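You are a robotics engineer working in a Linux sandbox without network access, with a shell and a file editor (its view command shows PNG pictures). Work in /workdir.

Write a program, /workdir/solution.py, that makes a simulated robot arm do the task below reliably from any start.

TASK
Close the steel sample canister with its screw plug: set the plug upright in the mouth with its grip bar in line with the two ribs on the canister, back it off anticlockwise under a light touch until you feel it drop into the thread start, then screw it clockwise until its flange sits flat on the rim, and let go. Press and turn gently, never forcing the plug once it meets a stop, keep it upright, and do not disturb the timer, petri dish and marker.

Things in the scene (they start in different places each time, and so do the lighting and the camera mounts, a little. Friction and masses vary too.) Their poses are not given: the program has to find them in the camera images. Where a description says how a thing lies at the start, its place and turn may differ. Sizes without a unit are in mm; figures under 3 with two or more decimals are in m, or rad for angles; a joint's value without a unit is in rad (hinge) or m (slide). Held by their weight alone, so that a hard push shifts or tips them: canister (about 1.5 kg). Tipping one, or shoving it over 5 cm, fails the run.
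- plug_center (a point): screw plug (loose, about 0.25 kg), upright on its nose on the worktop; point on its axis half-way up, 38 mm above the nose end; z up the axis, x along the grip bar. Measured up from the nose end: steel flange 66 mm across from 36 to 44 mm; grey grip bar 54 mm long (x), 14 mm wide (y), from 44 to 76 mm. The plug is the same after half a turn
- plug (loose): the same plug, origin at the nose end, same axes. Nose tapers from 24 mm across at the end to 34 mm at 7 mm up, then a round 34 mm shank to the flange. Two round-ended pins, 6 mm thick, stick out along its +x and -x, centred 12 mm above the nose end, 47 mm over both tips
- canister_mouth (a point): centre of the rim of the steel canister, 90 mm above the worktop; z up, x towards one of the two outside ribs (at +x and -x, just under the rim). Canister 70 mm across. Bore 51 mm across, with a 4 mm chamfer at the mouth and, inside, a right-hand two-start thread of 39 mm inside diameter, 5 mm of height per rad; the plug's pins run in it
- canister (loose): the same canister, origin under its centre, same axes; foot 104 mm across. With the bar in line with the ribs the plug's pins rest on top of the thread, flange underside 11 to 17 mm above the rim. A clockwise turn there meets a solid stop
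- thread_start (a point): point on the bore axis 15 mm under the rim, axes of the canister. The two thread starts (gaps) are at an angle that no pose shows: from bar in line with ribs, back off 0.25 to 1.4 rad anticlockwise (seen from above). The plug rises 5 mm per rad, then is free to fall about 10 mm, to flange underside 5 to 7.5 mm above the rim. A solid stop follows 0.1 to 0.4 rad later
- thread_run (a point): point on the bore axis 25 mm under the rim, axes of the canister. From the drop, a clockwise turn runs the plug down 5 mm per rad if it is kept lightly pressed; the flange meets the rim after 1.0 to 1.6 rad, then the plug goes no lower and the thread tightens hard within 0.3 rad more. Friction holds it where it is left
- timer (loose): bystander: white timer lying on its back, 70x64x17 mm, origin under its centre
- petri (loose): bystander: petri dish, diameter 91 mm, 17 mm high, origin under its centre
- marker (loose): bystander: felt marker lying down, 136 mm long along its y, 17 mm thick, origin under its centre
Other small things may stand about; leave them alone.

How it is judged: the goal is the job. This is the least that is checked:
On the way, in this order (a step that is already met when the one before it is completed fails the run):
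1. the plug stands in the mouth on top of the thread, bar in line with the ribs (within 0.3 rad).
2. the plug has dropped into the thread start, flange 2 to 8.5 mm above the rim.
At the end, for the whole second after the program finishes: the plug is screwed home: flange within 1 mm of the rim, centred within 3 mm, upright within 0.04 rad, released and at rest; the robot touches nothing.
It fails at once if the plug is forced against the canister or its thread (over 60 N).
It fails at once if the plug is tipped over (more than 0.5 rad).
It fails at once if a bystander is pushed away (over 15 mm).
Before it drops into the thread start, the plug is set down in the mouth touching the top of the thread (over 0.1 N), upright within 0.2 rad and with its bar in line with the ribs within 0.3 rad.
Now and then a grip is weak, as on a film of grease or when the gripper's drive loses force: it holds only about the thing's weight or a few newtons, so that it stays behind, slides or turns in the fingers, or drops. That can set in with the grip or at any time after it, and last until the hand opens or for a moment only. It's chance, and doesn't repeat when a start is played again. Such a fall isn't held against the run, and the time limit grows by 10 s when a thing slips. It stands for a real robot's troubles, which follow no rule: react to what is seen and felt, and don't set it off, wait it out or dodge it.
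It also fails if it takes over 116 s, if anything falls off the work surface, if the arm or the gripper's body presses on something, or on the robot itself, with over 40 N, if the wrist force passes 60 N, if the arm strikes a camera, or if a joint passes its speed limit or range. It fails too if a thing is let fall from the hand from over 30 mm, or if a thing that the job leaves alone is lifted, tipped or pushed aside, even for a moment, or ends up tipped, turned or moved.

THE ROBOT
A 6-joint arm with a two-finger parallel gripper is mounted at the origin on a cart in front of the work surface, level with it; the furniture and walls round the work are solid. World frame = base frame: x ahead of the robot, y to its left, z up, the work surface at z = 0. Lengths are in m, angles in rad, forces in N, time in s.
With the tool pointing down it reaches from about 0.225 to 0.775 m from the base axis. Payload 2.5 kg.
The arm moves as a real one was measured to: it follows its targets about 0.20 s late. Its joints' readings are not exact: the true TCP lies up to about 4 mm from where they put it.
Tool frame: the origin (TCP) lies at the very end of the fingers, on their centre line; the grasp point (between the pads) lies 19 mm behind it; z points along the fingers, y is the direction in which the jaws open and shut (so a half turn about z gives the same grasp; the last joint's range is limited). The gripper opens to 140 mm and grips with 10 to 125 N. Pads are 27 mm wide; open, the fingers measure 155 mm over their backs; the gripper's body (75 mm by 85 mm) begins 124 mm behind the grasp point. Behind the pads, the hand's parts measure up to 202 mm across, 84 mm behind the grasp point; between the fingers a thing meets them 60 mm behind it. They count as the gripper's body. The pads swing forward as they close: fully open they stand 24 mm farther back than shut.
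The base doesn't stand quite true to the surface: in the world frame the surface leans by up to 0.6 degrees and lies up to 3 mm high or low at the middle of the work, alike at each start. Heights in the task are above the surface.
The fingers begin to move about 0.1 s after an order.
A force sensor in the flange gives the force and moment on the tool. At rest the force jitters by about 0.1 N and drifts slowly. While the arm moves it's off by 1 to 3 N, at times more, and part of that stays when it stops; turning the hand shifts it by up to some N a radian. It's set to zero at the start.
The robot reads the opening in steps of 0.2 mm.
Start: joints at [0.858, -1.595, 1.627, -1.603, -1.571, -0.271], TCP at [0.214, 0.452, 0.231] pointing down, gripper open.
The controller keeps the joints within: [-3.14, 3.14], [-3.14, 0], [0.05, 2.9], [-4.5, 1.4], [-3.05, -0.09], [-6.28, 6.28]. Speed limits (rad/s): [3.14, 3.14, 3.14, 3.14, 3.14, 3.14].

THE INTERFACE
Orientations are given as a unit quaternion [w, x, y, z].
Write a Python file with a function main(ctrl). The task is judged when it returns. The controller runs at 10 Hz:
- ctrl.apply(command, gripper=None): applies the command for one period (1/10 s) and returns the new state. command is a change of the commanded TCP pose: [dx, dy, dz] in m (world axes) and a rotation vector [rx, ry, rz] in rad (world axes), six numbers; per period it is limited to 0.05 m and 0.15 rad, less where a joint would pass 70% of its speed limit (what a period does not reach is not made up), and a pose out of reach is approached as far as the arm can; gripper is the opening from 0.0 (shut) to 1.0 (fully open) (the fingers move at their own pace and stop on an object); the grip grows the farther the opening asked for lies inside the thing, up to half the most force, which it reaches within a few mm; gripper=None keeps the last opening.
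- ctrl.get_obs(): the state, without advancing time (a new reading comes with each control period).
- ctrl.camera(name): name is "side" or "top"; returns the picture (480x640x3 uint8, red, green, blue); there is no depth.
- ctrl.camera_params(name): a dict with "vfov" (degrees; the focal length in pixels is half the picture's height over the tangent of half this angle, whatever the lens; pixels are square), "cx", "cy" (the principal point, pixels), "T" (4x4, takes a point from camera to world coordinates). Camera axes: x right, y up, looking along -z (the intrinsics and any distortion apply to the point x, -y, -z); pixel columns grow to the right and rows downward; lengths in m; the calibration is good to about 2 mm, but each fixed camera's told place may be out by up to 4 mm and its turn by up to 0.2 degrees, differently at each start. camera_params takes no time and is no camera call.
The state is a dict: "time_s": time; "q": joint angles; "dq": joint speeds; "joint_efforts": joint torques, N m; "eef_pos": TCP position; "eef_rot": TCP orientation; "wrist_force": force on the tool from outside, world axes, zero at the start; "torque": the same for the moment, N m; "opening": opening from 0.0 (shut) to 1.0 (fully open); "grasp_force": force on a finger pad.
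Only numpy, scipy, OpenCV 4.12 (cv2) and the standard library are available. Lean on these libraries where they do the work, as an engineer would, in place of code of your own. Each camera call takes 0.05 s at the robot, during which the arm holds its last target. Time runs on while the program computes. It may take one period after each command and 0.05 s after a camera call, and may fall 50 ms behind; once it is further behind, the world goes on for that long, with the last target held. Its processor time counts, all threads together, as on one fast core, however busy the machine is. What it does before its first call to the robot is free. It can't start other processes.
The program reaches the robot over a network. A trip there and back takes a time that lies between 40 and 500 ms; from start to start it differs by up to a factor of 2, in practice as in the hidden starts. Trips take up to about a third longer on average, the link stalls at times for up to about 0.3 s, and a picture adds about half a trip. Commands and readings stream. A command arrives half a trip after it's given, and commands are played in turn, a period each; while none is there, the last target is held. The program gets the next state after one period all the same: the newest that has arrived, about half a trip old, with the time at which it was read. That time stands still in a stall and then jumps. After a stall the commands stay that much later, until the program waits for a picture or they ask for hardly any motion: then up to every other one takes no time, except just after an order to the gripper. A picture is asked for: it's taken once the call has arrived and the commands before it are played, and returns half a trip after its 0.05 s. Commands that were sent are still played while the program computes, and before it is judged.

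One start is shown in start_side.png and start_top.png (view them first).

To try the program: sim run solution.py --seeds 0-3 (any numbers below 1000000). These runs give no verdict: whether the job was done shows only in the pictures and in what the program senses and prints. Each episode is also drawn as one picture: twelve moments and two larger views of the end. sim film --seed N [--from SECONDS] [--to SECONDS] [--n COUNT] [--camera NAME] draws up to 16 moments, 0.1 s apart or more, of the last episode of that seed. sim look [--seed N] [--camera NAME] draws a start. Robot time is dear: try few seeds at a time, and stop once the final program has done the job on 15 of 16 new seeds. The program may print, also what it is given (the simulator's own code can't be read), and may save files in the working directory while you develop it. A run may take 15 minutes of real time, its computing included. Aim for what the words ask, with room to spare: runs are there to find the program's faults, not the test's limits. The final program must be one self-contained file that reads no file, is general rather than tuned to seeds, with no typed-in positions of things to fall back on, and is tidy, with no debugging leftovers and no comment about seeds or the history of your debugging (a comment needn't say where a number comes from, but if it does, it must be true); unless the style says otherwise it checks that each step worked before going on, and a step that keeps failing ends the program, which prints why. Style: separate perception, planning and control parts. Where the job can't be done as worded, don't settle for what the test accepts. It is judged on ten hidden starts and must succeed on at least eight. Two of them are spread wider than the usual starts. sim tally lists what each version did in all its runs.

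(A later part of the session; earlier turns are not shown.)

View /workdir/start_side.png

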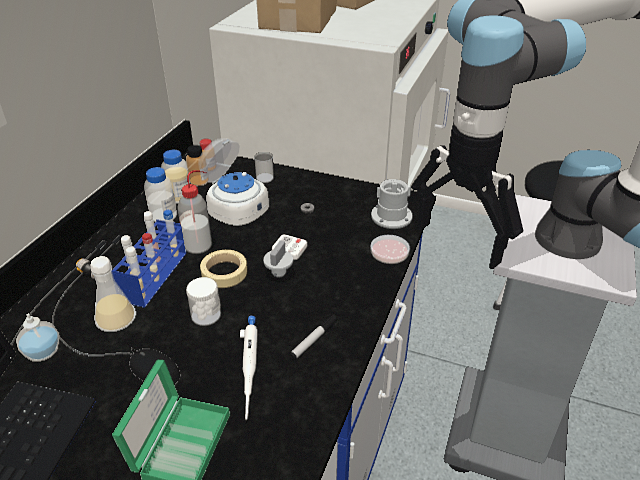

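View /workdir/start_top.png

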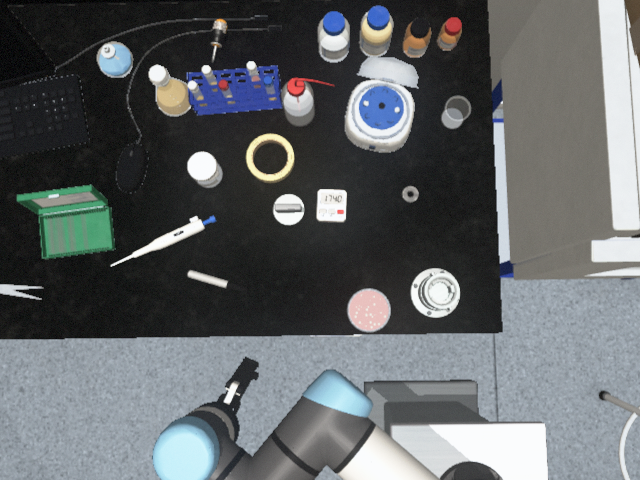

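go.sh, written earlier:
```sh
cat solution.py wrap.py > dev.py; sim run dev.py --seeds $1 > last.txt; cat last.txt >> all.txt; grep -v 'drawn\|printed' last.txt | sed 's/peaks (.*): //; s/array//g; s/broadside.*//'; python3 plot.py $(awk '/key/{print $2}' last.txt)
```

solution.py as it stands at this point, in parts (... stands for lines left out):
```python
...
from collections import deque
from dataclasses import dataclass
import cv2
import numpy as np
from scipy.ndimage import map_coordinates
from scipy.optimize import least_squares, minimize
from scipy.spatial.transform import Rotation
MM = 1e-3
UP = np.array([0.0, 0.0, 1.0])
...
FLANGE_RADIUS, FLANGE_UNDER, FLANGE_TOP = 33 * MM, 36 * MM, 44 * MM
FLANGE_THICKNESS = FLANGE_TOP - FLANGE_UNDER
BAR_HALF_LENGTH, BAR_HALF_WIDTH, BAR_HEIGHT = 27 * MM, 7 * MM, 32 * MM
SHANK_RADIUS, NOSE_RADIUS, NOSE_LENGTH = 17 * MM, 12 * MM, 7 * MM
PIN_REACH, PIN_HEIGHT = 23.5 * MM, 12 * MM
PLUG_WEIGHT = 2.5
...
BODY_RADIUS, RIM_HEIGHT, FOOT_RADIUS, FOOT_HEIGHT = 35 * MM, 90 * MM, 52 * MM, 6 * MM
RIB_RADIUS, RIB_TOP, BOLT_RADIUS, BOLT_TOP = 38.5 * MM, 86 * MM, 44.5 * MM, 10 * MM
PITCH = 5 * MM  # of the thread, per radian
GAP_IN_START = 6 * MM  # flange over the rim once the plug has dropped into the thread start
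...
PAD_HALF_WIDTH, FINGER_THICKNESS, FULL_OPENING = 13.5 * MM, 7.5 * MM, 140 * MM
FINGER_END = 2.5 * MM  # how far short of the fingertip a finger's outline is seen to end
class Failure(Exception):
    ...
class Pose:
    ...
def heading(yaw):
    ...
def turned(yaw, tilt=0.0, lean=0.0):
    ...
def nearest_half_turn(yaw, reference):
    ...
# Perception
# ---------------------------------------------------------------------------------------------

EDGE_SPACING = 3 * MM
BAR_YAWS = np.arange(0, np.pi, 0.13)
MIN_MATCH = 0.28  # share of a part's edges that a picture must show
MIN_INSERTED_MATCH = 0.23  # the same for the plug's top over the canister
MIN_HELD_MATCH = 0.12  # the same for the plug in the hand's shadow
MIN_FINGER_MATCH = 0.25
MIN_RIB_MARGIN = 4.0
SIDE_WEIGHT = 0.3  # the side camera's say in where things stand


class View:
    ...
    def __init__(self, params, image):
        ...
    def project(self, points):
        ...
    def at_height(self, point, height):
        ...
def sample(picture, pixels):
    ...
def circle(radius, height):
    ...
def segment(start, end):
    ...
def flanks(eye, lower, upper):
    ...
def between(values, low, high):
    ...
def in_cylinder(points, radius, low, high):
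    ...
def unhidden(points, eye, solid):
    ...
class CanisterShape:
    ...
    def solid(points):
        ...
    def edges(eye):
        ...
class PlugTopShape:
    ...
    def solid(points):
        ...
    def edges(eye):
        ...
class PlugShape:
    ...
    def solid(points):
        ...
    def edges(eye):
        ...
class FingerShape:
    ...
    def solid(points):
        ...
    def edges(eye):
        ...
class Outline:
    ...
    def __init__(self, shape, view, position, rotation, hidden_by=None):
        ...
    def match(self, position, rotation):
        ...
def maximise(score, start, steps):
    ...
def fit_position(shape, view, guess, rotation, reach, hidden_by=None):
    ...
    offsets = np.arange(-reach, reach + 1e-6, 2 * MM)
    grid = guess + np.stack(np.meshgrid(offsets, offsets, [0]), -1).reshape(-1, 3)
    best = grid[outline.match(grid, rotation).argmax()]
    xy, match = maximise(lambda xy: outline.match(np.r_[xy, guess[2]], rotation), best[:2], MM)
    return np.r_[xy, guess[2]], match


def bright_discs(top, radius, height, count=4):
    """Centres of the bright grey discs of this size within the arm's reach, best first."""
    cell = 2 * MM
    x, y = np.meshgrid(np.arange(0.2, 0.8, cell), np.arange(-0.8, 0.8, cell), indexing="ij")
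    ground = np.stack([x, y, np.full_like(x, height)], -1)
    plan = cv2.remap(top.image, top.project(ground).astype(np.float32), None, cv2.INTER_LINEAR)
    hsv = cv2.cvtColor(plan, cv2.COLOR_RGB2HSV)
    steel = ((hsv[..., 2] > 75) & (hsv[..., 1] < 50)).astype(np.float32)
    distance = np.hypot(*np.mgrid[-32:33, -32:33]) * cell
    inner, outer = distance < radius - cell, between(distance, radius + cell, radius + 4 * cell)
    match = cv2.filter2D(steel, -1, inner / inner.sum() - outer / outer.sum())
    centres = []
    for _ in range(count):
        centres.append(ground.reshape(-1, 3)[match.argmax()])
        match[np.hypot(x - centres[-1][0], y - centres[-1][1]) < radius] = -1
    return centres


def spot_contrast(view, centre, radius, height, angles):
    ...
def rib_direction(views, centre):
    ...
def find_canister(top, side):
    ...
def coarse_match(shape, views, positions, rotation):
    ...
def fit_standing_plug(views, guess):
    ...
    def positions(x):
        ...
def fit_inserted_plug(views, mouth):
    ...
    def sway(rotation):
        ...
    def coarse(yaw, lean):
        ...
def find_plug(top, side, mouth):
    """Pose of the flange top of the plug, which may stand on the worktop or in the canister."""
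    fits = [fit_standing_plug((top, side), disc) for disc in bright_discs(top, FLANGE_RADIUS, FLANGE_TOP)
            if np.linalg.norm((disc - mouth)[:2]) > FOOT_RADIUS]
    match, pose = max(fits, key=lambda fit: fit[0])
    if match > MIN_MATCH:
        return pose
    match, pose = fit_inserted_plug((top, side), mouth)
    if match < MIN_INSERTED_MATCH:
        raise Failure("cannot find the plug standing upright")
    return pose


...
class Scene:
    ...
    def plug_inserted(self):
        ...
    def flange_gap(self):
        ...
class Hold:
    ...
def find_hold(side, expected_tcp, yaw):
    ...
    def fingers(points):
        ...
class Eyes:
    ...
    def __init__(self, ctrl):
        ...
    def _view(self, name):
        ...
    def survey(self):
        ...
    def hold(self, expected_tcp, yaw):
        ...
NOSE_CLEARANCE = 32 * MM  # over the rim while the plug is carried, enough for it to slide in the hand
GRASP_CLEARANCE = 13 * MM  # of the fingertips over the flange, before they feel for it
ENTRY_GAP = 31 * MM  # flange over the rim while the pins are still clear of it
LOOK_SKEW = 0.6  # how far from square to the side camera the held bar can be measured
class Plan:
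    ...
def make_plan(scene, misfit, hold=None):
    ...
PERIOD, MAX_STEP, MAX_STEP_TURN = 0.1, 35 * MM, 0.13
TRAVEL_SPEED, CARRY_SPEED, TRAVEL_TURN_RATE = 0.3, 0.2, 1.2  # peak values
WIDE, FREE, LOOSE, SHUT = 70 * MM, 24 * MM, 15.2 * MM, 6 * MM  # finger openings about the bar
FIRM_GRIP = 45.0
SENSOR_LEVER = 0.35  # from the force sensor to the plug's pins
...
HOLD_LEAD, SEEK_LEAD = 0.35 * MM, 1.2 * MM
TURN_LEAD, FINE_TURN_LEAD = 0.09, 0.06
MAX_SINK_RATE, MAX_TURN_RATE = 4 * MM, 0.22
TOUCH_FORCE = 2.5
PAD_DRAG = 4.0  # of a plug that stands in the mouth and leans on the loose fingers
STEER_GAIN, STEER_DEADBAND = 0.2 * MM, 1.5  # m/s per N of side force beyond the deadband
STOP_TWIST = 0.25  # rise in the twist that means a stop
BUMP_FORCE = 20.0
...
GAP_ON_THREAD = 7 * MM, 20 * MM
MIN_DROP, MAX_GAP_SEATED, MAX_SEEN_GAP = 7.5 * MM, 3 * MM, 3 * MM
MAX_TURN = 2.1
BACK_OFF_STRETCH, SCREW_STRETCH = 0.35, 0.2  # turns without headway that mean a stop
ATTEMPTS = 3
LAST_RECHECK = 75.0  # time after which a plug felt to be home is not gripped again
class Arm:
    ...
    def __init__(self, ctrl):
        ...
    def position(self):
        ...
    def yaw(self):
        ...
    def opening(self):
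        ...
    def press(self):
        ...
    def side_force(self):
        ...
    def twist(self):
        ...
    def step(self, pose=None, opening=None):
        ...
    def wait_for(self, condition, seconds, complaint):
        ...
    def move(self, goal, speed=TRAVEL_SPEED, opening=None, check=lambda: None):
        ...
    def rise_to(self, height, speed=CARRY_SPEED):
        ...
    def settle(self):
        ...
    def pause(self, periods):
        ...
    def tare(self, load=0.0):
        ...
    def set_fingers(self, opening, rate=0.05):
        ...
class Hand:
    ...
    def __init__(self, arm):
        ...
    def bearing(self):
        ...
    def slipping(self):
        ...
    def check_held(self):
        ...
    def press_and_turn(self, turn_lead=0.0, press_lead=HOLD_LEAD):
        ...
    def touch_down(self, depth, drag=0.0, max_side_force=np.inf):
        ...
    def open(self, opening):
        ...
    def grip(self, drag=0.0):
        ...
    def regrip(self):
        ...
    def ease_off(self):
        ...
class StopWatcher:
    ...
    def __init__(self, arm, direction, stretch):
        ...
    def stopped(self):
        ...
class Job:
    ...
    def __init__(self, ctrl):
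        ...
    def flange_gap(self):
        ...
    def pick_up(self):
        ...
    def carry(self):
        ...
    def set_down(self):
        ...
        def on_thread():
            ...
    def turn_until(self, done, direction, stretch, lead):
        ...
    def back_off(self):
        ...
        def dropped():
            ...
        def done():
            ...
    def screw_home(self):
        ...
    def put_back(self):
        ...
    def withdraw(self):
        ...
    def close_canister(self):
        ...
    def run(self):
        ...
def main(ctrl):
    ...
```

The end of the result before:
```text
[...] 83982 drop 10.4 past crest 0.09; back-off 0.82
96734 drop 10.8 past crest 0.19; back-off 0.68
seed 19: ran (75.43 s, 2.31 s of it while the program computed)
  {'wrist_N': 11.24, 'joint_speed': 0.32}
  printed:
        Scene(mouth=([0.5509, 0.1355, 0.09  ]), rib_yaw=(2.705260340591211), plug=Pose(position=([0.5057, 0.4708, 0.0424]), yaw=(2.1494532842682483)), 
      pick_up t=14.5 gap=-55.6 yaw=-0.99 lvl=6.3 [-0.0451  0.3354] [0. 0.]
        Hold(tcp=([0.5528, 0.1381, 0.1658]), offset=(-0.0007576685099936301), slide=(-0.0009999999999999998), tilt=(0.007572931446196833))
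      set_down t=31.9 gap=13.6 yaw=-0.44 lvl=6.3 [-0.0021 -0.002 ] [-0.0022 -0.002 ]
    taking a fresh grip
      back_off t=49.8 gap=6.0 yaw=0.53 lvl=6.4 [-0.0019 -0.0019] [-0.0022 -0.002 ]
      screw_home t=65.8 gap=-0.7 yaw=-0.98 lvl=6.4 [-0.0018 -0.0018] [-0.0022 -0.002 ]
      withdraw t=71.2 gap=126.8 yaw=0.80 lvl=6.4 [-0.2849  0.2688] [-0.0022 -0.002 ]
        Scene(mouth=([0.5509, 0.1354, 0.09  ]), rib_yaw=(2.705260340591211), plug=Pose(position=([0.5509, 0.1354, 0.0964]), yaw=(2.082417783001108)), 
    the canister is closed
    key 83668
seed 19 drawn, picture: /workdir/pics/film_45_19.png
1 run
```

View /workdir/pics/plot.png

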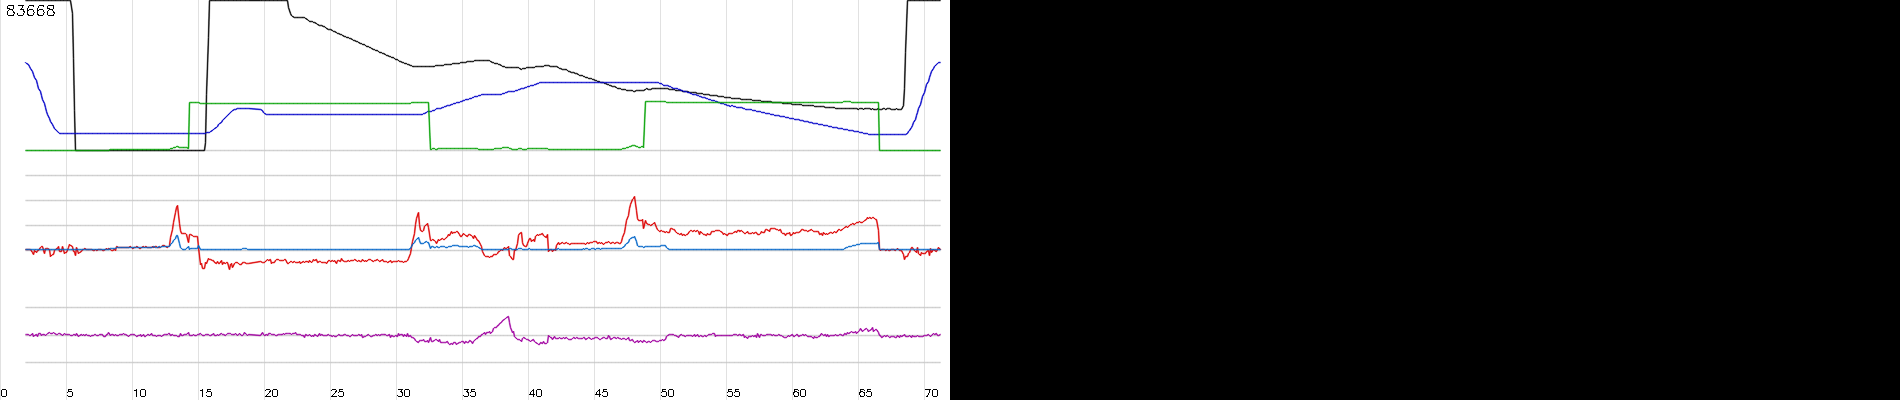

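```bash
cd /workdir; python3 - <<'E'
s=open('solution.py').read()
def rep(a,b):
    global s
    assert s.count(a)==1,(s.count(a),a)
    s=s.replace(a,b)
rep('''    match, pose = max(fits, key=lambda fit: fit[0])
    if match > MIN_MATCH:''','''    match, pose = max(fits, key=lambda fit: fit[0], default=(0.0, None))
    if match > MIN_MATCH:''')
rep("height, count=4):","height, count=5):")
open('solution.py','w').write(s)
E
awk 'length>120' solution.py; sed -n '1,62p;300,900p' solution.py
```

```text
"""Close the sample canister with its screw plug.

Perception fits edge models of the plug, the canister and the fingers to the camera pictures.
Planning turns those poses into hand poses. Control moves the arm and works the thread by feel.
"""
from collections import deque
from dataclasses import dataclass

import cv2
import numpy as np
from scipy.ndimage import map_coordinates
from scipy.optimize import least_squares, minimize
from scipy.spatial.transform import Rotation

MM = 1e-3
UP = np.array([0.0, 0.0, 1.0])

# Plug; heights are above its nose end.
FLANGE_RADIUS, FLANGE_UNDER, FLANGE_TOP = 33 * MM, 36 * MM, 44 * MM
FLANGE_THICKNESS = FLANGE_TOP - FLANGE_UNDER
BAR_HALF_LENGTH, BAR_HALF_WIDTH, BAR_HEIGHT = 27 * MM, 7 * MM, 32 * MM
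SHANK_RADIUS, NOSE_RADIUS, NOSE_LENGTH = 17 * MM, 12 * MM, 7 * MM
PIN_REACH, PIN_HEIGHT = 23.5 * MM, 12 * MM
PLUG_WEIGHT = 2.5
# Canister; heights are above the worktop.
BODY_RADIUS, RIM_HEIGHT, FOOT_RADIUS, FOOT_HEIGHT = 35 * MM, 90 * MM, 52 * MM, 6 * MM
RIB_RADIUS, RIB_TOP, BOLT_RADIUS, BOLT_TOP = 38.5 * MM, 86 * MM, 44.5 * MM, 10 * MM
PITCH = 5 * MM  # of the thread, per radian
GAP_IN_START = 6 * MM  # flange over the rim once the plug has dropped into the thread start
# Gripper.
PAD_HALF_WIDTH, FINGER_THICKNESS, FULL_OPENING = 13.5 * MM, 7.5 * MM, 140 * MM
FINGER_END = 2.5 * MM  # how far short of the fingertip a finger's outline is seen to end


class Failure(Exception):
    """A step did not work; the message says why."""


@dataclass
class Pose:
    position: np.ndarray
    yaw: float


def heading(yaw):
    return np.array([np.cos(yaw), np.sin(yaw), 0.0])


def turned(yaw, tilt=0.0, lean=0.0):
    """Rotation matrix of a part at the given yaw, tilted about its y axis and leaning about its x axis."""
    return Rotation.from_euler("xyz", [lean, tilt, yaw]).as_matrix()


def nearest_half_turn(yaw, reference):
    """The yaw equal to the given one, up to half turns, that lies nearest the reference."""
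    return reference + (yaw - reference + np.pi / 2) % np.pi - np.pi / 2


# ---------------------------------------------------------------------------------------------
# Perception
# ---------------------------------------------------------------------------------------------

def fit_standing_plug(views, guess):
    """The match and the pose of a plug on the worktop. The views are fitted apart, then crossed."""
    nearby = guess + np.mgrid[-6:7:2, -6:7:2, 0:1].reshape(3, -1).T * MM
    yaw = max(BAR_YAWS, key=lambda yaw: coarse_match(PlugShape, views, nearby, turned(yaw))[0])
    start = [fit_position(PlugShape, view, guess, turned(yaw), 10 * MM)[0] for view in views]
    outlines = [Outline(PlugShape, view, seen, turned(yaw)) for view, seen in zip(views, start)]

    def positions(x):
        return np.r_[x[0:2], guess[2]], np.r_[x[2:4], guess[2]]

    x, match = maximise(lambda x: np.mean([o.match(p, turned(x[4])) for o, p in zip(outlines, positions(x))]),
                        np.r_[start[0][:2], start[1][:2], yaw], np.array([MM, MM, MM, MM, 0.05]))
    pixels = [view.project(seen) for view, seen in zip(views, positions(x))]
    crossing = least_squares(lambda p: np.concatenate([v.project(p) - px for v, px in zip(views, pixels)]), guess)
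    return match, Pose(crossing.x, x[4])


def fit_inserted_plug(views, mouth):
    """The match and the pose of a plug in the mouth, as it would stand if it did not lean on its pins."""
    upright = mouth + FLANGE_THICKNESS * UP + np.mgrid[-2:3:2, -2:3:2, -2:23:2].reshape(3, -1).T * MM

    def sway(rotation):
        return (FLANGE_TOP - PIN_HEIGHT) * (rotation[:, 2] - UP)

    def coarse(yaw, lean):
        rotation = turned(yaw, lean=lean)
        return *coarse_match(PlugTopShape, views, upright + sway(rotation), rotation), yaw, lean

    _, position, yaw, lean = max((coarse(yaw, lean) for yaw in BAR_YAWS for lean in (0, -0.2, 0.2, -0.4, 0.4)),
                                 key=lambda fit: fit[0])
    outlines = [Outline(PlugTopShape, view, position, turned(yaw, lean=lean)) for view in views]
    x, match = maximise(lambda x: np.mean([o.match(x[:3], turned(x[3], lean=x[4])) for o in outlines]),
                        np.r_[position, yaw, lean], np.array([MM, MM, MM, 0.05, 0.05]))
    return match, Pose(np.r_[mouth[:2], x[2] - sway(turned(x[3], lean=x[4]))[2]], x[3])


def find_plug(top, side, mouth):
    """Pose of the flange top of the plug, which may stand on the worktop or in the canister."""
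    fits = [fit_standing_plug((top, side), disc) for disc in bright_discs(top, FLANGE_RADIUS, FLANGE_TOP)
            if np.linalg.norm((disc - mouth)[:2]) > FOOT_RADIUS]
    match, pose = max(fits, key=lambda fit: fit[0], default=(0.0, None))
    if match > MIN_MATCH:
        return pose
    match, pose = fit_inserted_plug((top, side), mouth)
    if match < MIN_INSERTED_MATCH:
        raise Failure("cannot find the plug standing upright")
    return pose


@dataclass
class Scene:
    """Where things are; heights count from the canister's underside."""
    mouth: np.ndarray
    rib_yaw: float
    plug: Pose  # the middle of the flange's top face
    broadside_yaw: float  # a bar at this yaw over the mouth lies square to the side camera

    @property
    def plug_inserted(self):
        return np.linalg.norm((self.plug.position - self.mouth)[:2]) < BODY_RADIUS

    @property
    def flange_gap(self):
        return self.plug.position[2] - FLANGE_THICKNESS - self.mouth[2]


@dataclass
class Hold:
    """How the plug sits in the hand."""
    tcp: np.ndarray  # in the scene's coordinates
    offset: float  # of the TCP from the point midway between the pins, along the bar
    slide: float  # of the flange below the fingertips
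    tilt: float


def find_hold(side, expected_tcp, yaw):
    """The held plug's pose. The TCP's height is taken as known, as one view cannot tell it."""
    level, tcp = turned(yaw), expected_tcp

    def fingers(points):
        return FingerShape.solid((points - tcp) @ level)

    fits = [(*fit_position(PlugShape, side, tcp - slide * UP, turned(yaw, tilt), 24 * MM, fingers), tilt)
            for slide in (0, 15 * MM) for tilt in (-0.2, 0, 0.2)]
    flange, _, tilt = max(fits, key=lambda fit: fit[1])
    shifts = np.mgrid[-16:16.1:0.5, 0:1, -3:28:0.5].reshape(3, -1).T * MM @ level.T
    tcp = flange
    for _ in range(2):
        outline = Outline(PlugShape, side, flange, turned(yaw, tilt), fingers)
        x, plug_match = maximise(lambda x: outline.match(np.r_[x[:2], flange[2]], turned(yaw, x[2])),
                                 np.r_[flange[:2], tilt], np.array([MM, MM, 0.04]))
        flange, tilt = np.r_[x[:2], flange[2]], x[2]
        finger_match = Outline(FingerShape, side, tcp, level).match(flange + shifts, level)
        shift = shifts[finger_match.argmax()]
        flange = side.at_height(flange, expected_tcp[2] - shift[2])
        tcp = flange + shift
    if plug_match < MIN_HELD_MATCH or finger_match.max() < MIN_FINGER_MATCH:
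        raise Failure("cannot make out the plug in the hand")
    pins = flange - (FLANGE_TOP - PIN_HEIGHT) * turned(yaw, tilt)[:, 2]
    return Hold(tcp, (tcp - pins) @ heading(yaw), shift[2], tilt)


class Eyes:
    """Both cameras, brought into agreement on the canister to cancel their mounting errors."""

    def __init__(self, ctrl):
        self.ctrl = ctrl
        self.side_centre = None

    def _view(self, name):
        return View(self.ctrl.camera_params(name), self.ctrl.camera(name))

    def survey(self):
        top, side = self._view("top"), self._view("side")
        from_top, from_side = find_canister(top, side)
        canister = from_top + SIDE_WEIGHT * (from_side - from_top)
        middle = RIM_HEIGHT / 2 * UP
        for view, seen in ((top, from_top), (side, from_side)):
            view.centre = view.centre + view.project(seen + middle) - view.project(canister + middle)
        self.side_centre = side.centre
        sight = canister - side.position
        mouth = canister + RIM_HEIGHT * UP
        return Scene(mouth, rib_direction((top, side), canister),
                     find_plug(top, side, mouth), np.arctan2(sight[0], -sight[1]))

    def hold(self, expected_tcp, yaw):
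        side = self._view("side")
        side.centre = self.side_centre
        return find_hold(side, expected_tcp, yaw)


# ---------------------------------------------------------------------------------------------
# Planning
# ---------------------------------------------------------------------------------------------

NOSE_CLEARANCE = 32 * MM  # over the rim while the plug is carried, enough for it to slide in the hand
GRASP_CLEARANCE = 13 * MM  # of the fingertips over the flange, before they feel for it
ENTRY_GAP = 31 * MM  # flange over the rim while the pins are still clear of it
LOOK_SKEW = 0.6  # how far from square to the side camera the held bar can be measured


@dataclass
class Plan:
    """Hand poses in the arm's coordinates."""
    above_plug: Pose
    at_plug: Pose
    above_mouth: Pose  # shows the bar's side to the side camera
    at_mouth: Pose  # plug over the bore, bar in line with the ribs


def make_plan(scene, misfit, hold=None):
    """misfit takes the scene's coordinates to the arm's; hold, once seen, sharpens the aim."""
    plug, mouth = scene.plug.position + misfit, scene.mouth + misfit
    offset, sag = (hold.offset, hold.slide + PIN_REACH * abs(hold.tilt)) if hold else (0.0, 0.0)
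    carry_height = mouth[2] + NOSE_CLEARANCE + FLANGE_TOP
    entry_yaw = nearest_half_turn(scene.rib_yaw, scene.broadside_yaw)
    look_yaw = np.clip(entry_yaw, scene.broadside_yaw - LOOK_SKEW, scene.broadside_yaw + LOOK_SKEW)
    grasp_yaw = nearest_half_turn(scene.plug.yaw, look_yaw)
    entry = mouth + offset * heading(entry_yaw) + (ENTRY_GAP + FLANGE_THICKNESS + sag) * UP
    return Plan(above_plug=Pose(np.r_[plug[:2], carry_height], grasp_yaw),
                at_plug=Pose(plug + GRASP_CLEARANCE * UP, grasp_yaw),
                above_mouth=Pose(np.r_[mouth[:2], carry_height], look_yaw),
                at_mouth=Pose(entry, entry_yaw))


# ---------------------------------------------------------------------------------------------
# Control
# ---------------------------------------------------------------------------------------------

PERIOD, MAX_STEP, MAX_STEP_TURN = 0.1, 35 * MM, 0.13
TRAVEL_SPEED, CARRY_SPEED, TRAVEL_TURN_RATE = 0.3, 0.2, 1.2  # peak values
WIDE, FREE, LOOSE, SHUT = 70 * MM, 24 * MM, 15.2 * MM, 6 * MM  # finger openings about the bar
FIRM_GRIP = 45.0
SENSOR_LEVER = 0.35  # from the force sensor to the plug's pins
# In contact the target never leads the measured pose by more than a small distance or angle. The
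# arm's own springiness then bounds the force, however late the readings come.
HOLD_LEAD, SEEK_LEAD = 0.35 * MM, 1.2 * MM
TURN_LEAD, FINE_TURN_LEAD = 0.09, 0.06
MAX_SINK_RATE, MAX_TURN_RATE = 4 * MM, 0.22
TOUCH_FORCE = 2.5
PAD_DRAG = 4.0  # of a plug that stands in the mouth and leans on the loose fingers
STEER_GAIN, STEER_DEADBAND = 0.2 * MM, 1.5  # m/s per N of side force beyond the deadband
STOP_TWIST = 0.25  # rise in the twist that means a stop
BUMP_FORCE = 20.0
# What each step must bring about; the gaps leave room for the error in the rim's height.
GAP_ON_THREAD = 7 * MM, 20 * MM
MIN_DROP, MAX_GAP_SEATED, MAX_SEEN_GAP = 7.5 * MM, 3 * MM, 3 * MM
MAX_TURN = 2.1
BACK_OFF_STRETCH, SCREW_STRETCH = 0.35, 0.2  # turns without headway that mean a stop
ATTEMPTS = 3
LAST_RECHECK = 75.0  # time after which a plug felt to be home is not gripped again


class Arm:
    """Moves the hand, always pointing down, and reads what it feels."""

    def __init__(self, ctrl):
        self.ctrl = ctrl
        self.state = ctrl.get_obs()
        self.target = Pose(np.array(self.state["eef_pos"]), 0.0)
        self.target.yaw = self.yaw
        self.wrenches = deque([np.zeros(6)], maxlen=4)
        self.zero = np.zeros(6)

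    @property
    def position(self):
        return np.array(self.state["eef_pos"])

    @property
    def yaw(self):
        bar = Rotation.from_quat(np.roll(self.state["eef_rot"], -1)).apply([1, 0, 0])
        return nearest_half_turn(np.arctan2(bar[1], bar[0]), self.target.yaw)

    @property
    def opening(self):
        return self.state["opening"] * FULL_OPENING

    @property
    def press(self):
        return (self.wrenches[-1] - self.zero)[2]

    @property
    def side_force(self):
        """Taken from the moment, which drifts far less with the hand's yaw than the force does."""
        moment = (self.wrenches[-1] - self.zero)[3:5]
        return np.array([-moment[1], moment[0]]) / SENSOR_LEVER

    @property
    def twist(self):
        return (self.wrenches[-1] - self.zero)[5]

    def step(self, pose=None, opening=None):
        """One period towards the pose, kept within what the controller carries out in full."""
        pose = pose or self.target
        shift = pose.position - self.target.position
        shift *= MAX_STEP / max(np.linalg.norm(shift), MAX_STEP)
        turn = np.clip(pose.yaw - self.target.yaw, -MAX_STEP_TURN, MAX_STEP_TURN)
        self.state = self.ctrl.apply(np.r_[shift, 0, 0, turn], None if opening is None else opening / FULL_OPENING)
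        self.target = Pose(self.target.position + shift, self.target.yaw + turn)
        self.wrenches.append(np.r_[self.state["wrist_force"], self.state["torque"]])

    def wait_for(self, condition, seconds, complaint):
        for _ in range(round(seconds / PERIOD)):
            if condition():
                return
            self.step()
        raise Failure(complaint)

    def move(self, goal, speed=TRAVEL_SPEED, opening=None, check=lambda: None):
        """A straight move with a smooth start and end; check may stop it by raising."""
        start = self.target
        shift, turn = goal.position - start.position, goal.yaw - start.yaw
        seconds = 1.5 * max(np.linalg.norm(shift) / speed, abs(turn) / TRAVEL_TURN_RATE, 0.3)
        for t in np.linspace(0, 1, int(seconds / PERIOD) + 2)[1:]:
            check()
            share = t * t * (3 - 2 * t)
            self.step(Pose(start.position + share * shift, start.yaw + share * turn), opening)
            if abs(self.press) > BUMP_FORCE:
                self.step(Pose(self.position, self.yaw))
                raise Failure("the hand ran into something")

    def rise_to(self, height, speed=CARRY_SPEED):
        self.move(Pose(np.r_[self.target.position[:2], height], self.target.yaw), speed)

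    def settle(self):
        self.wait_for(lambda: np.linalg.norm(self.position - self.target.position) < 0.8 * MM
                      and abs(self.yaw - self.target.yaw) < 0.01, 4, "the arm does not reach its target")

    def pause(self, periods):
        for _ in range(periods):
            self.step()

    def tare(self, load=0.0):
        """Zeroes the sensor in free air, leaving out the weight of a load in the hand."""
        self.pause(self.wrenches.maxlen)
        self.zero = np.mean(self.wrenches, axis=0) + np.r_[load * UP, 0, 0, 0]

    def set_fingers(self, opening, rate=0.05):
        for value in np.linspace(self.opening, opening, int(abs(opening - self.opening) / rate / PERIOD) + 2)[1:]:
            self.step(opening=value)
        self.wait_for(lambda: abs(self.opening - opening) < 0.8 * MM, 3, "the fingers do not reach their opening")


class Hand:
    """Contact skills: gripping the bar and pressing and turning the plug about its own axis."""

    def __init__(self, arm):
        self.arm = arm
        self.offset = 0.0  # of the TCP from the plug's axis, along the bar
        self.gripped_opening = None  # None unless the fingers are shut on the bar

    @property
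    def bearing(self):
        """The gripped plug, or else the fingertips, press on something."""
        return self.arm.press + (PLUG_WEIGHT if self.gripped_opening else 0.0) > TOUCH_FORCE

    @property
    def slipping(self):
        """The grip has lost force, or the pads sit differently on the bar than when they closed."""
        return self.arm.state["grasp_force"] < FIRM_GRIP or abs(self.arm.opening - self.gripped_opening) > 0.7 * MM

    def check_held(self):
        if self.gripped_opening and self.arm.opening < SHUT + 1 * MM:
            self.gripped_opening = None
            raise Failure("the plug is not in the hand")

    def press_and_turn(self, turn_lead=0.0, press_lead=HOLD_LEAD):
        """One period of pressing lightly, yielding sideways and turning along the thread's helix."""
        arm, target = self.arm, self.arm.target
        yaw = target.yaw
        if turn_lead:
            yaw += np.clip(arm.yaw + turn_lead - yaw, -MAX_TURN_RATE * PERIOD, MAX_TURN_RATE * PERIOD)
        position = target.position + self.offset * (heading(yaw) - heading(target.yaw))
        force = np.linalg.norm(arm.side_force)
        if force > STEER_DEADBAND:
            position[:2] += STEER_GAIN * PERIOD * min(force - STEER_DEADBAND, 8) * arm.side_force / force
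        lead = press_lead if self.bearing else SEEK_LEAD
        position[2] = max(arm.position[2] + PITCH * (yaw - arm.yaw) - lead, position[2] - MAX_SINK_RATE * PERIOD)
        arm.step(Pose(position, yaw))

    def touch_down(self, depth, drag=0.0, max_side_force=np.inf):
        """Lowers the hand, through any expected drag, until it bears on something and has stopped sinking."""
        arm, floor = self.arm, self.arm.position[2] - depth
        heights, pushing = deque(maxlen=8), drag > 0
        for _ in range(round(35 / PERIOD)):
            self.check_held()
            pushing = pushing and arm.press < TOUCH_FORCE + drag
            self.press_and_turn(press_lead=SEEK_LEAD if pushing else HOLD_LEAD)
            if arm.position[2] < floor:
                raise Failure("felt nothing below the hand")
            if self.bearing:
                heights.append(arm.position[2])
            else:
                heights.clear()
            at_rest = len(heights) == heights.maxlen and heights[0] - heights[-1] < 0.15 * MM
            if at_rest and np.linalg.norm(arm.side_force) < max_side_force:
                return
        raise Failure("the hand does not come to rest")

    def open(self, opening):
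        self.gripped_opening = None
        self.arm.set_fingers(opening)

    def grip(self, drag=0.0):
        """Slides the fingers down the bar and grips it with their tips on the flange.

        Both the close-set fingers and their tips keep a plug upright that stands only on its pins.
        """
        arm = self.arm
        for _ in range(ATTEMPTS):
            self.open(LOOSE)
            self.touch_down(BAR_HEIGHT + 5 * MM, drag)
            self.ease_off()
            arm.step(opening=SHUT)
            arm.wait_for(lambda: arm.opening < 2 * BAR_HALF_WIDTH, 3, "the fingers do not close")
            arm.pause(2)
            self.gripped_opening = arm.opening
            self.check_held()
            if not self.slipping:
                return
            print("the grip is weak")
            self.open(FREE)
        raise Failure("cannot get a firm grip on the bar")

    def regrip(self):
        """Takes a fresh grip on a plug that stands in the canister."""
        print("taking a fresh grip")
        self.grip(PAD_DRAG)

    def ease_off(self):
        """Takes the hand's press off the plug."""
        target = self.arm.target
        lead = np.clip(self.arm.position[2] - target.position[2], 0, SEEK_LEAD)
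        self.arm.step(Pose(target.position + lead * UP, target.yaw))


class StopWatcher:
    """Tells when turning has met a stop: the twist rises or the plug's height stays the same.

    The canister may turn on the worktop before the twist rises much, and the twist reading
    drifts with the hand's yaw, so both are judged over the last stretch of the turn only.
    """

    def __init__(self, arm, direction, stretch):
        self.arm, self.direction, self.stretch = arm, direction, stretch
        self.history = []

    def stopped(self):
        self.history.append((self.direction * self.arm.yaw, self.arm.position[2], -self.direction * self.arm.twist))
        history = np.array(self.history)
        turn, height, resistance = history[history[:, 0] > history[-1, 0] - self.stretch].T
        level = len(turn) < len(history) and np.ptp(height) < 0.3 * MM
        return level or resistance[-1] - np.median(resistance) > STOP_TWIST


class Job:
    """The sequence of steps, each checked before the next begins."""

    def __init__(self, ctrl):
        self.eyes, self.arm = Eyes(ctrl), Arm(ctrl)
        self.hand = Hand(self.arm)
        self.home = self.arm.target
        self.scene = None
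        self.misfit = np.zeros(3)  # the arm's coordinates less the scene's, learnt on the way
        self.in_thread = self.seated = False

    @property
    def flange_gap(self):
        """Height of the flange over the rim, given that the fingertips are on the flange."""
        return (self.arm.position - self.misfit - self.scene.mouth)[2] - FLANGE_THICKNESS

    def pick_up(self):
        arm, hand, plan = self.arm, self.hand, make_plan(self.scene, self.misfit)
        arm.move(plan.above_plug, opening=WIDE)
        arm.move(plan.at_plug, CARRY_SPEED)
        arm.settle()
        arm.tare()
        hand.offset = 0.0
        hand.grip(PAD_DRAG if self.scene.plug_inserted else 0.0)
        if not self.scene.plug_inserted:
            self.misfit[2] = arm.position[2] - self.scene.plug.position[2]

    def carry(self):
        """Brings the plug over the mouth and returns how it sits in the hand there."""
        arm, hand, plan = self.arm, self.hand, make_plan(self.scene, self.misfit)
        arm.rise_to(plan.above_mouth.position[2])
        arm.move(plan.above_mouth, CARRY_SPEED, check=hand.check_held)
        arm.settle()
        hand.check_held()
        hold = self.eyes.hold(arm.position - self.misfit, arm.yaw)
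        self.misfit[:2] = (arm.position - hold.tcp)[:2]
        return hold

    def set_down(self):
        """Stands the plug on top of the thread with its bar in line with the ribs."""
        arm, hand = self.arm, self.hand

        def on_thread():
            return between(self.flange_gap, *GAP_ON_THREAD)

        for _ in range(ATTEMPTS):
            hold = self.carry()
            hand.offset = hold.offset
            entry = make_plan(self.scene, self.misfit, hold).at_mouth
            arm.move(Pose(np.r_[entry.position[:2], (arm.position[2] + entry.position[2]) / 2], entry.yaw),
                     check=hand.check_held)
            arm.settle()
            arm.move(entry, check=hand.check_held)
            arm.settle()
            arm.tare(PLUG_WEIGHT)
            hand.touch_down(self.flange_gap, max_side_force=1.5 * STEER_DEADBAND)
            if hand.slipping or hold.slide > 1.5 * MM or abs(hold.tilt) > 0.05 or not on_thread():
                hand.regrip()
            if on_thread():
                return
            print(f"flange {self.flange_gap / MM:.1f} mm over the rim: not on top of the thread")
        raise Failure("the plug does not stand on top of the thread")

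    def turn_until(self, done, direction, stretch, lead):
        """Turns under a light press, and only while the plug bears, until done() or a stop."""
        hand, watcher = self.hand, StopWatcher(self.arm, direction, stretch)
        for _ in range(round(40 / PERIOD)):
            if hand.slipping:
                hand.regrip()
                watcher.history.clear()
            if done() or watcher.stopped():
                return
            hand.press_and_turn(direction * lead() if hand.bearing else 0.0)
        raise Failure("the plug does not turn")

    def back_off(self):
        """Turns anticlockwise up the top of the thread until the plug drops into the start."""
        arm, hand = self.arm, self.hand
        start_yaw = arm.yaw
        crest = Pose(arm.position, arm.yaw)

        def dropped():
            return crest.position[2] - arm.position[2] > MIN_DROP

        def done():
            nonlocal crest
            if arm.position[2] > crest.position[2]:
                crest = Pose(arm.position, arm.yaw)
            return dropped() or arm.yaw - crest.yaw > BACK_OFF_STRETCH or arm.yaw - start_yaw > MAX_TURN

        self.turn_until(done, +1, BACK_OFF_STRETCH, lambda: TURN_LEAD)
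        if not dropped():
            hand.regrip()  # the plug may have dropped without the hand
        if not dropped():
            raise Failure("the plug does not drop into the thread start")
        self.in_thread = True
        hand.touch_down(MIN_DROP)
        self.misfit[2] += self.flange_gap - GAP_IN_START  # a closer fix on the rim than the cameras give

    def screw_home(self):
        """Turns clockwise down the thread until the flange lets the plug go no lower."""
        arm, start_yaw, run = self.arm, self.arm.yaw, self.flange_gap / PITCH
        self.turn_until(lambda: start_yaw - arm.yaw > MAX_TURN, -1, SCREW_STRETCH,
                        lambda: TURN_LEAD if self.flange_gap > MAX_GAP_SEATED else FINE_TURN_LEAD)
        if self.flange_gap > MAX_GAP_SEATED:
            self.hand.regrip()  # the plug may sit lower than the hand
        if self.flange_gap > MAX_GAP_SEATED:
            raise Failure("the flange does not come down on the rim")
        # A plug held a little askew meets the rim early with its flange's edge. To lie flat once
        # it is let go, it needs the rest of its run.
        self.turn_until(lambda: start_yaw - arm.yaw > run, -1, MAX_TURN, lambda: FINE_TURN_LEAD)
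        self.seated = True

    def put_back(self):
        """Returns the plug to where it was picked up."""
        arm, plan = self.arm, make_plan(self.scene, self.misfit)
        arm.rise_to(plan.above_plug.position[2])
        arm.move(plan.above_plug, CARRY_SPEED)
        arm.rise_to(plan.at_plug.position[2] + BAR_HEIGHT / 2)
        arm.settle()
        arm.tare(PLUG_WEIGHT)
        self.hand.touch_down(2 * BAR_HEIGHT)

    def withdraw(self):
        """Lets go and clears the cameras' view."""
        self.hand.ease_off()
        self.hand.open(WIDE)
        self.arm.rise_to(self.home.position[2], TRAVEL_SPEED)
        self.arm.move(self.home)

    def close_canister(self):
        self.pick_up()
        if not self.in_thread:
            self.set_down()
            self.back_off()
        self.screw_home()

    def run(self):
        self.scene = self.eyes.survey()
        for _ in range(ATTEMPTS):
            try:
                self.close_canister()
            except Failure as failure:
                print(failure)
                if self.hand.gripped_opening and not self.in_thread:
                    self.put_back()
            self.withdraw()
            self.scene = self.eyes.survey()
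            if self.seated and self.scene.plug_inserted and self.scene.flange_gap < MAX_SEEN_GAP:
                print("the canister is closed")
                return
            if self.seated and self.arm.state["time_s"] > LAST_RECHECK:
                raise Failure("the plug felt home, but the cameras do not confirm it and time is short")
            self.seated = False
            self.in_thread = self.in_thread and self.scene.plug_inserted
        raise Failure(f"the canister is still open after {ATTEMPTS} attempts")


def main(ctrl):
    try:
        Job(ctrl).run()
    except Failure as failure:
        print(f"giving up: {failure}")
```

```bash
cd /workdir; python3 - <<'E'
s=open('solution.py').read()
def rep(a,b):
    global s
    assert s.count(a)==1,(s.count(a),a)
    s=s.replace(a,b)
s=s.replace("rise_to(","move_to_height(")
rep("0:1, -3:28:0.5]","0:1, -8:30:0.5]")
rep("@ heading(yaw), shift[2], tilt)","@ heading(yaw), max(shift[2], 0.0), tilt)")
rep('''    tilt: float

''','''    tilt: float

    @property
    def slipped(self):
        return self.slide > 1.5 * MM or abs(self.tilt) > 0.05

''')
rep("hold.slide > 1.5 * MM or abs(hold.tilt) > 0.05 or not","hold.slipped or not")
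rep('''            if on_thread():
                return
''','''            if on_thread():
                print(f"on top of the thread: flange {self.flange_gap / MM:.1f} mm over the rim")
                return
''')
rep('''        self.misfit[2] += self.flange_gap - GAP''','''        print(f"dropped {(crest.position[2] - arm.position[2]) / MM:.1f} mm after {arm.yaw - start_yaw:.2f} rad")
        self.misfit[2] += self.flange_gap - GAP''')
rep("        arm, start_yaw, run = self.arm, self.arm.yaw, self.flange_gap / PITCH\n","        arm, start_yaw, start_gap = self.arm, self.arm.yaw, self.flange_gap\n")
rep("arm.yaw > run, -1","arm.yaw > start_gap / PITCH, -1")
rep('''        self.seated = True
''','''        self.seated = True
        print(f"screwed down {(start_gap - self.flange_gap) / MM:.1f} mm in {start_yaw - arm.yaw:.2f} rad")
''')
rep('''print("the canister is closed")''','''print(f"closed: the cameras put the flange {self.scene.flange_gap / MM:.1f} mm over the rim")''')
open('solution.py','w').write(s)
E
cat > t8.py <<'E'
import pickle,glob,re
src=open('solution.py').read().replace("    if plug_match < MIN_HELD","    print('%.2f %.2f shift %.1f'%(plug_match,finger_match.max(),shift[2]*1e3),end=' ')\n    if plug_match < MIN_HELD")
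exec(src)
np.set_printoptions(precision=1,suppress=True)
for f in sorted(glob.glob('data/r_*.pkl')):
    log,pics,par=pickle.load(open(f,'rb'));it=iter(pics)
    class C:
        camera=staticmethod(lambda n:next(it)[2]);camera_params=staticmethod(lambda n:par[n])
    e=Eyes(C);e.survey()
    if len(pics)<3 or pics[2][0]!='hold':continue
    o=pics[2][3];x=Rotation.from_quat(np.roll(o['eef_rot'],-1)).apply([1,0,0]);p=o['eef_pos']-[0,0,.006]
    h=e.hold(p,np.arctan2(x[1],x[0]));print(f[-9:-4],(p-h.tcp)[:2]*1e3,'%.1f %.3f'%(h.offset*1e3,h.tilt))
E
python3 t8.py; awk 'length>120' solution.py
```

```text
0.21 0.59 shift 0.0 03123 [-2.  -2.1] 1.5 -0.016
0.16 0.41 shift 0.0 06256 [ 0.7 -1.8] -0.4 0.004
0.23 0.43 shift 0.5 10385 [2.2 1. ] 0.9 -0.017
0.14 0.50 shift -0.5 12433 [-0.4  7. ] 5.0 -0.030
0.20 0.55 shift -1.5 16558 [ 1.8 -3.7] -1.7 0.008
0.21 0.43 shift 1.0 22791 [0.4 1.3] 0.2 0.007
0.19 0.48 shift 0.5 27541 [ 2.2 -1.4] -1.0 0.017
0.18 0.39 shift 3.0 32008 [ 4.6 -1.1] -3.3 0.038
0.18 0.40 shift 26.0 33021 [1.8 6.3] 5.0 0.033
0.19 0.49 shift 0.5 36308 [2.4 3.4] 0.2 0.037
0.22 0.45 shift -0.5 49935 [1.  6.2] 5.7 0.006
0.14 0.48 shift 0.5 54003 [0.1 1.2] -0.7 0.024
0.17 0.49 shift 0.5 62345 [0.2 5.3] 0.5 -0.014
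0.20 0.49 shift 0.5 75239 [ 0.3 -2.6] 1.3 0.008
0.18 0.49 shift 0.0 77966 [ 1.  -2.6] -0.5 -0.001
0.17 0.44 shift -1.0 83668 [-1.9 -2.9] -0.8 0.007
0.20 0.42 shift 11.5 83982 [-1.3  9.6] -5.0 -0.267
0.19 0.44 shift 10.0 87370 [3.2 3.3] -6.9 -0.265
0.22 0.44 shift -0.5 95843 [-2.4 -5. ] 4.9 0.027
0.13 0.40 shift 0.0 96734 [-1.1  1.6] 0.9 0.013
```

```bash
cd /workdir; sed -i 's/^MIN_HELD_MATCH = 0.12/MIN_HELD_MATCH = 0.07/' solution.py; sim run solution.py --seeds 1000-1007 | sed 's/peaks (.*): //' | grep -v printed | tee final1.txt
```

```text
seed 1000: ran (63.95 s, 2.56 s of it while the program computed)
  {'wrist_N': 15.33, 'joint_speed': 0.22}
    on top of the thread: flange 13.5 mm over the rim
    dropped 11.0 mm after 0.83 rad
    screwed down 5.3 mm in 1.21 rad
    closed: the cameras put the flange -2.9 mm over the rim
seed 1001: ran (56.05 s, 2.57 s of it while the program computed)
  {'wrist_N': 10.31, 'joint_speed': 0.29}
    on top of the thread: flange 14.2 mm over the rim
    dropped 10.9 mm after 0.45 rad
    screwed down 5.4 mm in 1.23 rad
    closed: the cameras put the flange -0.9 mm over the rim
seed 1002: ran (57.99 s, 2.51 s of it while the program computed)
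  {'wrist_N': 12.33, 'joint_speed': 0.45}
    on top of the thread: flange 14.3 mm over the rim
    dropped 11.1 mm after 0.68 rad
    screwed down 5.2 mm in 1.21 rad
    closed: the cameras put the flange -3.2 mm over the rim
seed 1003: ran (64.24 s, 2.49 s of it while the program computed)
  {'wrist_N': 10.15, 'joint_speed': 0.24}
    on top of the thread: flange 11.4 mm over the rim
    dropped 11.1 mm after 1.05 rad
    screwed down 5.1 mm in 1.21 rad
    closed: the cameras put the flange -1.0 mm over the rim
seed 1004: ran (67.1 s, 2.41 s of it while the program computed)
  {'wrist_N': 9.27, 'joint_speed': 0.27}
    on top of the thread: flange 10.7 mm over the rim
    dropped 9.9 mm after 1.02 rad
    screwed down 6.2 mm in 1.25 rad
    closed: the cameras put the flange 0.2 mm over the rim
seed 1005: ran (72.88 s, 2.38 s of it while the program computed)
  {'wrist_N': 8.78, 'joint_speed': 0.2}
    on top of the thread: flange 10.7 mm over the rim
    dropped 10.7 mm after 1.15 rad
    screwed down 5.7 mm in 1.32 rad
    closed: the cameras put the flange -1.6 mm over the rim
seed 1006: ran (67.14 s, 2.5 s of it while the program computed)
  {'wrist_N': 13.66, 'joint_speed': 0.34}
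    on top of the thread: flange 13.5 mm over the rim
    dropped 10.9 mm after 1.07 rad
    screwed down 5.2 mm in 1.21 rad
    closed: the cameras put the flange -0.7 mm over the rim
seed 1007: ran (63.33 s, 2.42 s of it while the program computed)
  {'wrist_N': 13.66, 'joint_speed': 0.23}
    taking a fresh grip
    on top of the thread: flange 11.4 mm over the rim
    dropped 10.9 mm after 0.94 rad
    screwed down 4.5 mm in 1.21 rad
    closed: the cameras put the flange -0.8 mm over the rim
seed 1000 drawn, picture: /workdir/pics/film_53_1000.png
seed 1001 drawn, picture: /workdir/pics/film_53_1001.png
seed 1002 drawn, picture: /workdir/pics/film_53_1002.png
seed 1003 drawn, picture: /workdir/pics/film_53_1003.png
seed 1004 drawn, picture: /workdir/pics/film_53_1004.png
seed 1005 drawn, picture: /workdir/pics/film_53_1005.png
seed 1006 drawn, picture: /workdir/pics/film_53_1006.png
seed 1007 drawn, picture: /workdir/pics/film_53_1007.png
8 run
```

```bash
cd /workdir; sim run solution.py --seeds 1008-1015 | sed 's/peaks (.*): //' | grep -v printed | tee final2.txt; sim tally | tail -4
```

View /workdir/pics/film_53_1007.png

```text
seed 1008: ran (69.08 s, 2.58 s of it while the program computed)
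  {'wrist_N': 13.22, 'joint_speed': 0.43}
    on top of the thread: flange 10.8 mm over the rim
    dropped 10.8 mm after 1.23 rad
    screwed down 5.4 mm in 1.25 rad
    closed: the cameras put the flange -0.0 mm over the rim
seed 1009: ran (60.73 s, 2.51 s of it while the program computed)
  {'wrist_N': 9.94, 'joint_speed': 0.27}
    on top of the thread: flange 11.7 mm over the rim
    dropped 10.9 mm after 1.12 rad
    screwed down 5.4 mm in 1.23 rad
    closed: the cameras put the flange -1.4 mm over the rim
seed 1010: ran (67.17 s, 2.61 s of it while the program computed)
  {'wrist_N': 11.12, 'joint_speed': 0.24}
    on top of the thread: flange 11.8 mm over the rim
    dropped 11.0 mm after 1.09 rad
    screwed down 5.4 mm in 1.21 rad
    closed: the cameras put the flange -2.2 mm over the rim
seed 1011: ran (56.35 s, 2.43 s of it while the program computed)
  {'wrist_N': 13.59, 'joint_speed': 0.34}
    on top of the thread: flange 14.9 mm over the rim
    dropped 10.9 mm after 0.51 rad
    screwed down 5.4 mm in 1.23 rad
    closed: the cameras put the flange -1.1 mm over the rim
seed 1012: ran (69.97 s, 2.63 s of it while the program computed)
  {'wrist_N': 13.48, 'joint_speed': 0.23}
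    on top of the thread: flange 14.2 mm over the rim
    dropped 10.9 mm after 0.85 rad
    screwed down 5.5 mm in 1.25 rad
    closed: the cameras put the flange -0.3 mm over the rim
seed 1013: ran (69.43 s, 2.65 s of it while the program computed)
  {'wrist_N': 9.28, 'joint_speed': 0.3}
    on top of the thread: flange 11.7 mm over the rim
    dropped 11.0 mm after 1.01 rad
    screwed down 5.2 mm in 1.20 rad
    closed: the cameras put the flange -2.1 mm over the rim
seed 1014: ran (56.74 s, 2.7 s of it while the program computed)
  {'wrist_N': 11.94, 'joint_speed': 0.24}
    on top of the thread: flange 12.5 mm over the rim
    dropped 11.0 mm after 0.84 rad
    screwed down 5.3 mm in 1.24 rad
    closed: the cameras put the flange -0.8 mm over the rim
seed 1015: ran (68.11 s, 2.68 s of it while the program computed)
  {'wrist_N': 15.35, 'joint_speed': 0.33}
    on top of the thread: flange 15.9 mm over the rim
    dropped 10.8 mm after 0.47 rad
    screwed down 5.7 mm in 1.28 rad
    closed: the cameras put the flange -0.6 mm over the rim
seed 1008 drawn, picture: /workdir/pics/film_61_1008.png
seed 1009 drawn, picture: /workdir/pics/film_61_1009.png
seed 1010 drawn, picture: /workdir/pics/film_61_1010.png
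seed 1011 drawn, picture: /workdir/pics/film_61_1011.png
seed 1012 drawn, picture: /workdir/pics/film_61_1012.png
seed 1013 drawn, picture: /workdir/pics/film_61_1013.png
seed 1014 drawn, picture: /workdir/pics/film_61_1014.png
seed 1015 drawn, picture: /workdir/pics/film_61_1015.png
8 run
version 15, dev.py: 1 runs, on seeds 19; peak wrist force 10 N, highest fall 0 mm, largest shift of a thing to be left alone 0 mm
version 16, dev.py: 1 runs, on seeds 20; peak wrist force 13 N, highest fall 0 mm, largest shift of a thing to be left alone 0 mm
version 17, dev.py: 1 runs, on seeds 19; peak wrist force 11 N, highest fall 1 mm, largest shift of a thing to be left alone 0 mm
version 18, solution.py as it stands: 16 runs, on seeds 1000-1015; peak wrist force 15 N, highest fall 0 mm, largest shift of a thing to be left alone 0 mm
```

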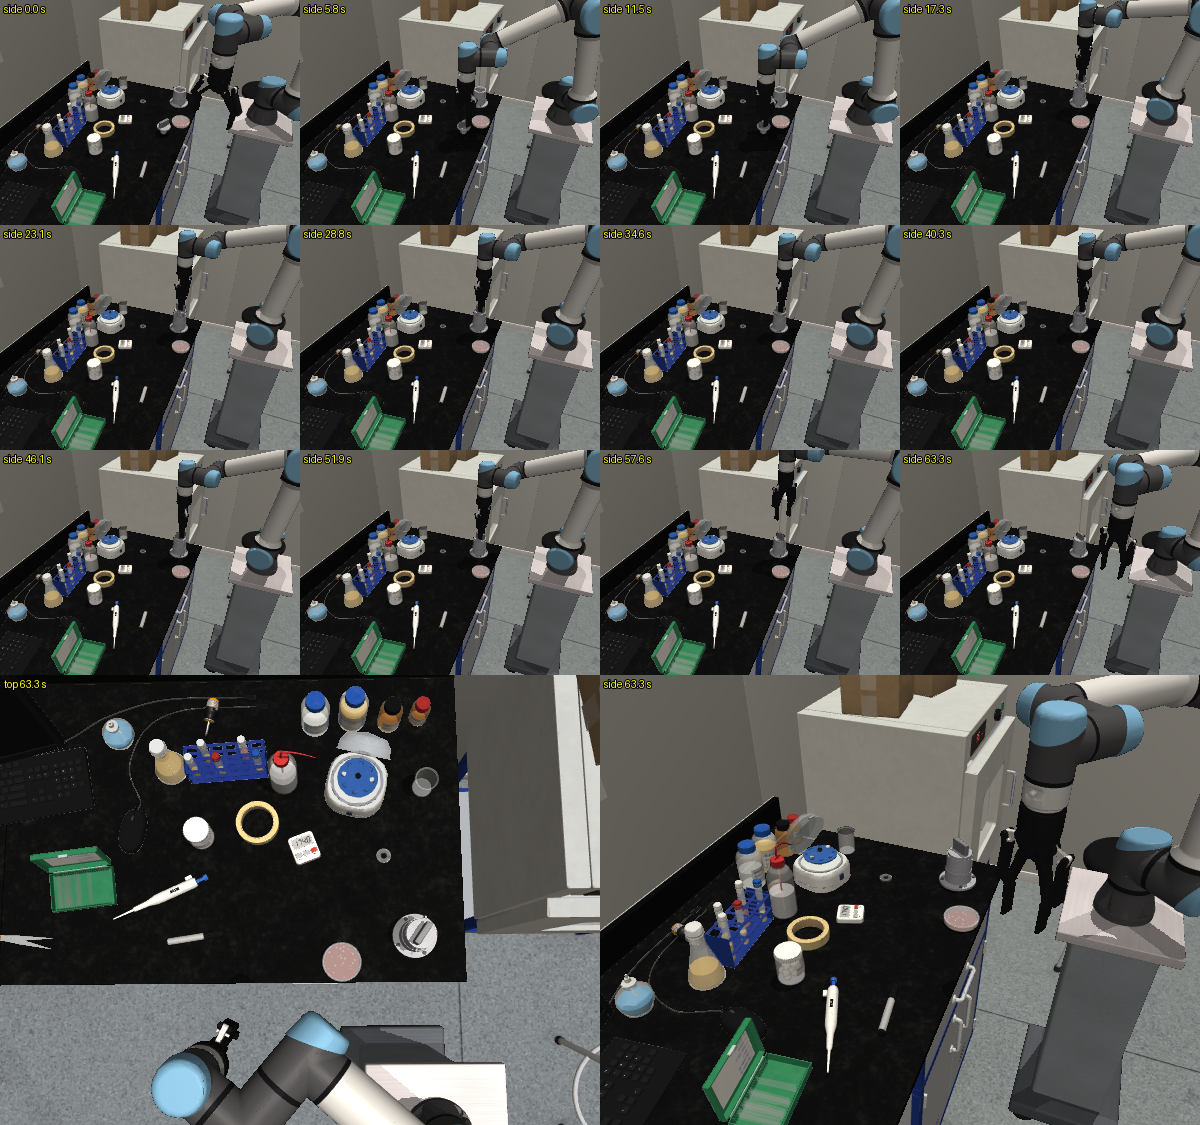

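```bash
cd /workdir; sim tally; grep -n -i "seed\|debug\|open(\|pickle" solution.py; wc -l solution.py; mkdir -p dev && mv *.txt go.sh $(ls *.py | grep -v '^solution.py$') data dev/; rm -rf __pycache__; ls
```

```text
versions 1-6: 34 runs
version 7, dev.py: 1 runs, on seeds 16; peak wrist force 12 N, highest fall 0 mm, largest shift of a thing to be left alone 0 mm
version 8, dev.py: 1 runs, on seeds 17; peak wrist force 12 N, highest fall 0 mm, largest shift of a thing to be left alone 0 mm
version 9, dev.py: 1 runs, on seeds 18; peak wrist force 14 N, highest fall 33 mm, largest shift of a thing to be left alone 0 mm
version 10, dev.py: 1 runs, on seeds 17; peak wrist force 11 N, highest fall 0 mm, largest shift of a thing to be left alone 0 mm
version 11, dev.py: 1 runs, on seeds 16; peak wrist force 10 N, highest fall 0 mm, largest shift of a thing to be left alone 0 mm
version 12, dev.py: 1 runs, on seeds 19; peak wrist force 10 N, highest fall 0 mm, largest shift of a thing to be left alone 0 mm
version 13, dev.py: 1 runs, on seeds 18; peak wrist force 13 N, highest fall 31 mm, largest shift of a thing to be left alone 0 mm
version 14, dev.py: 1 runs, on seeds 20; peak wrist force 19 N, highest fall 0 mm, largest shift of a thing to be left alone 0 mm
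version 15, dev.py: 1 runs, on seeds 19; peak wrist force 10 N, highest fall 0 mm, largest shift of a thing to be left alone 0 mm
version 16, dev.py: 1 runs, on seeds 20; peak wrist force 13 N, highest fall 0 mm, largest shift of a thing to be left alone 0 mm
version 17, dev.py: 1 runs, on seeds 19; peak wrist force 11 N, highest fall 1 mm, largest shift of a thing to be left alone 0 mm
version 18, solution.py as it stands: 16 runs, on seeds 1000-1015; peak wrist force 15 N, highest fall 0 mm, largest shift of a thing to be left alone 0 mm
643:    def open(self, opening):
654:            self.open(LOOSE)
665:            self.open(FREE)
828:        self.hand.open(WIDE)
864 solution.py
dev
pics
solution.py
start_side.png
start_top.png
```

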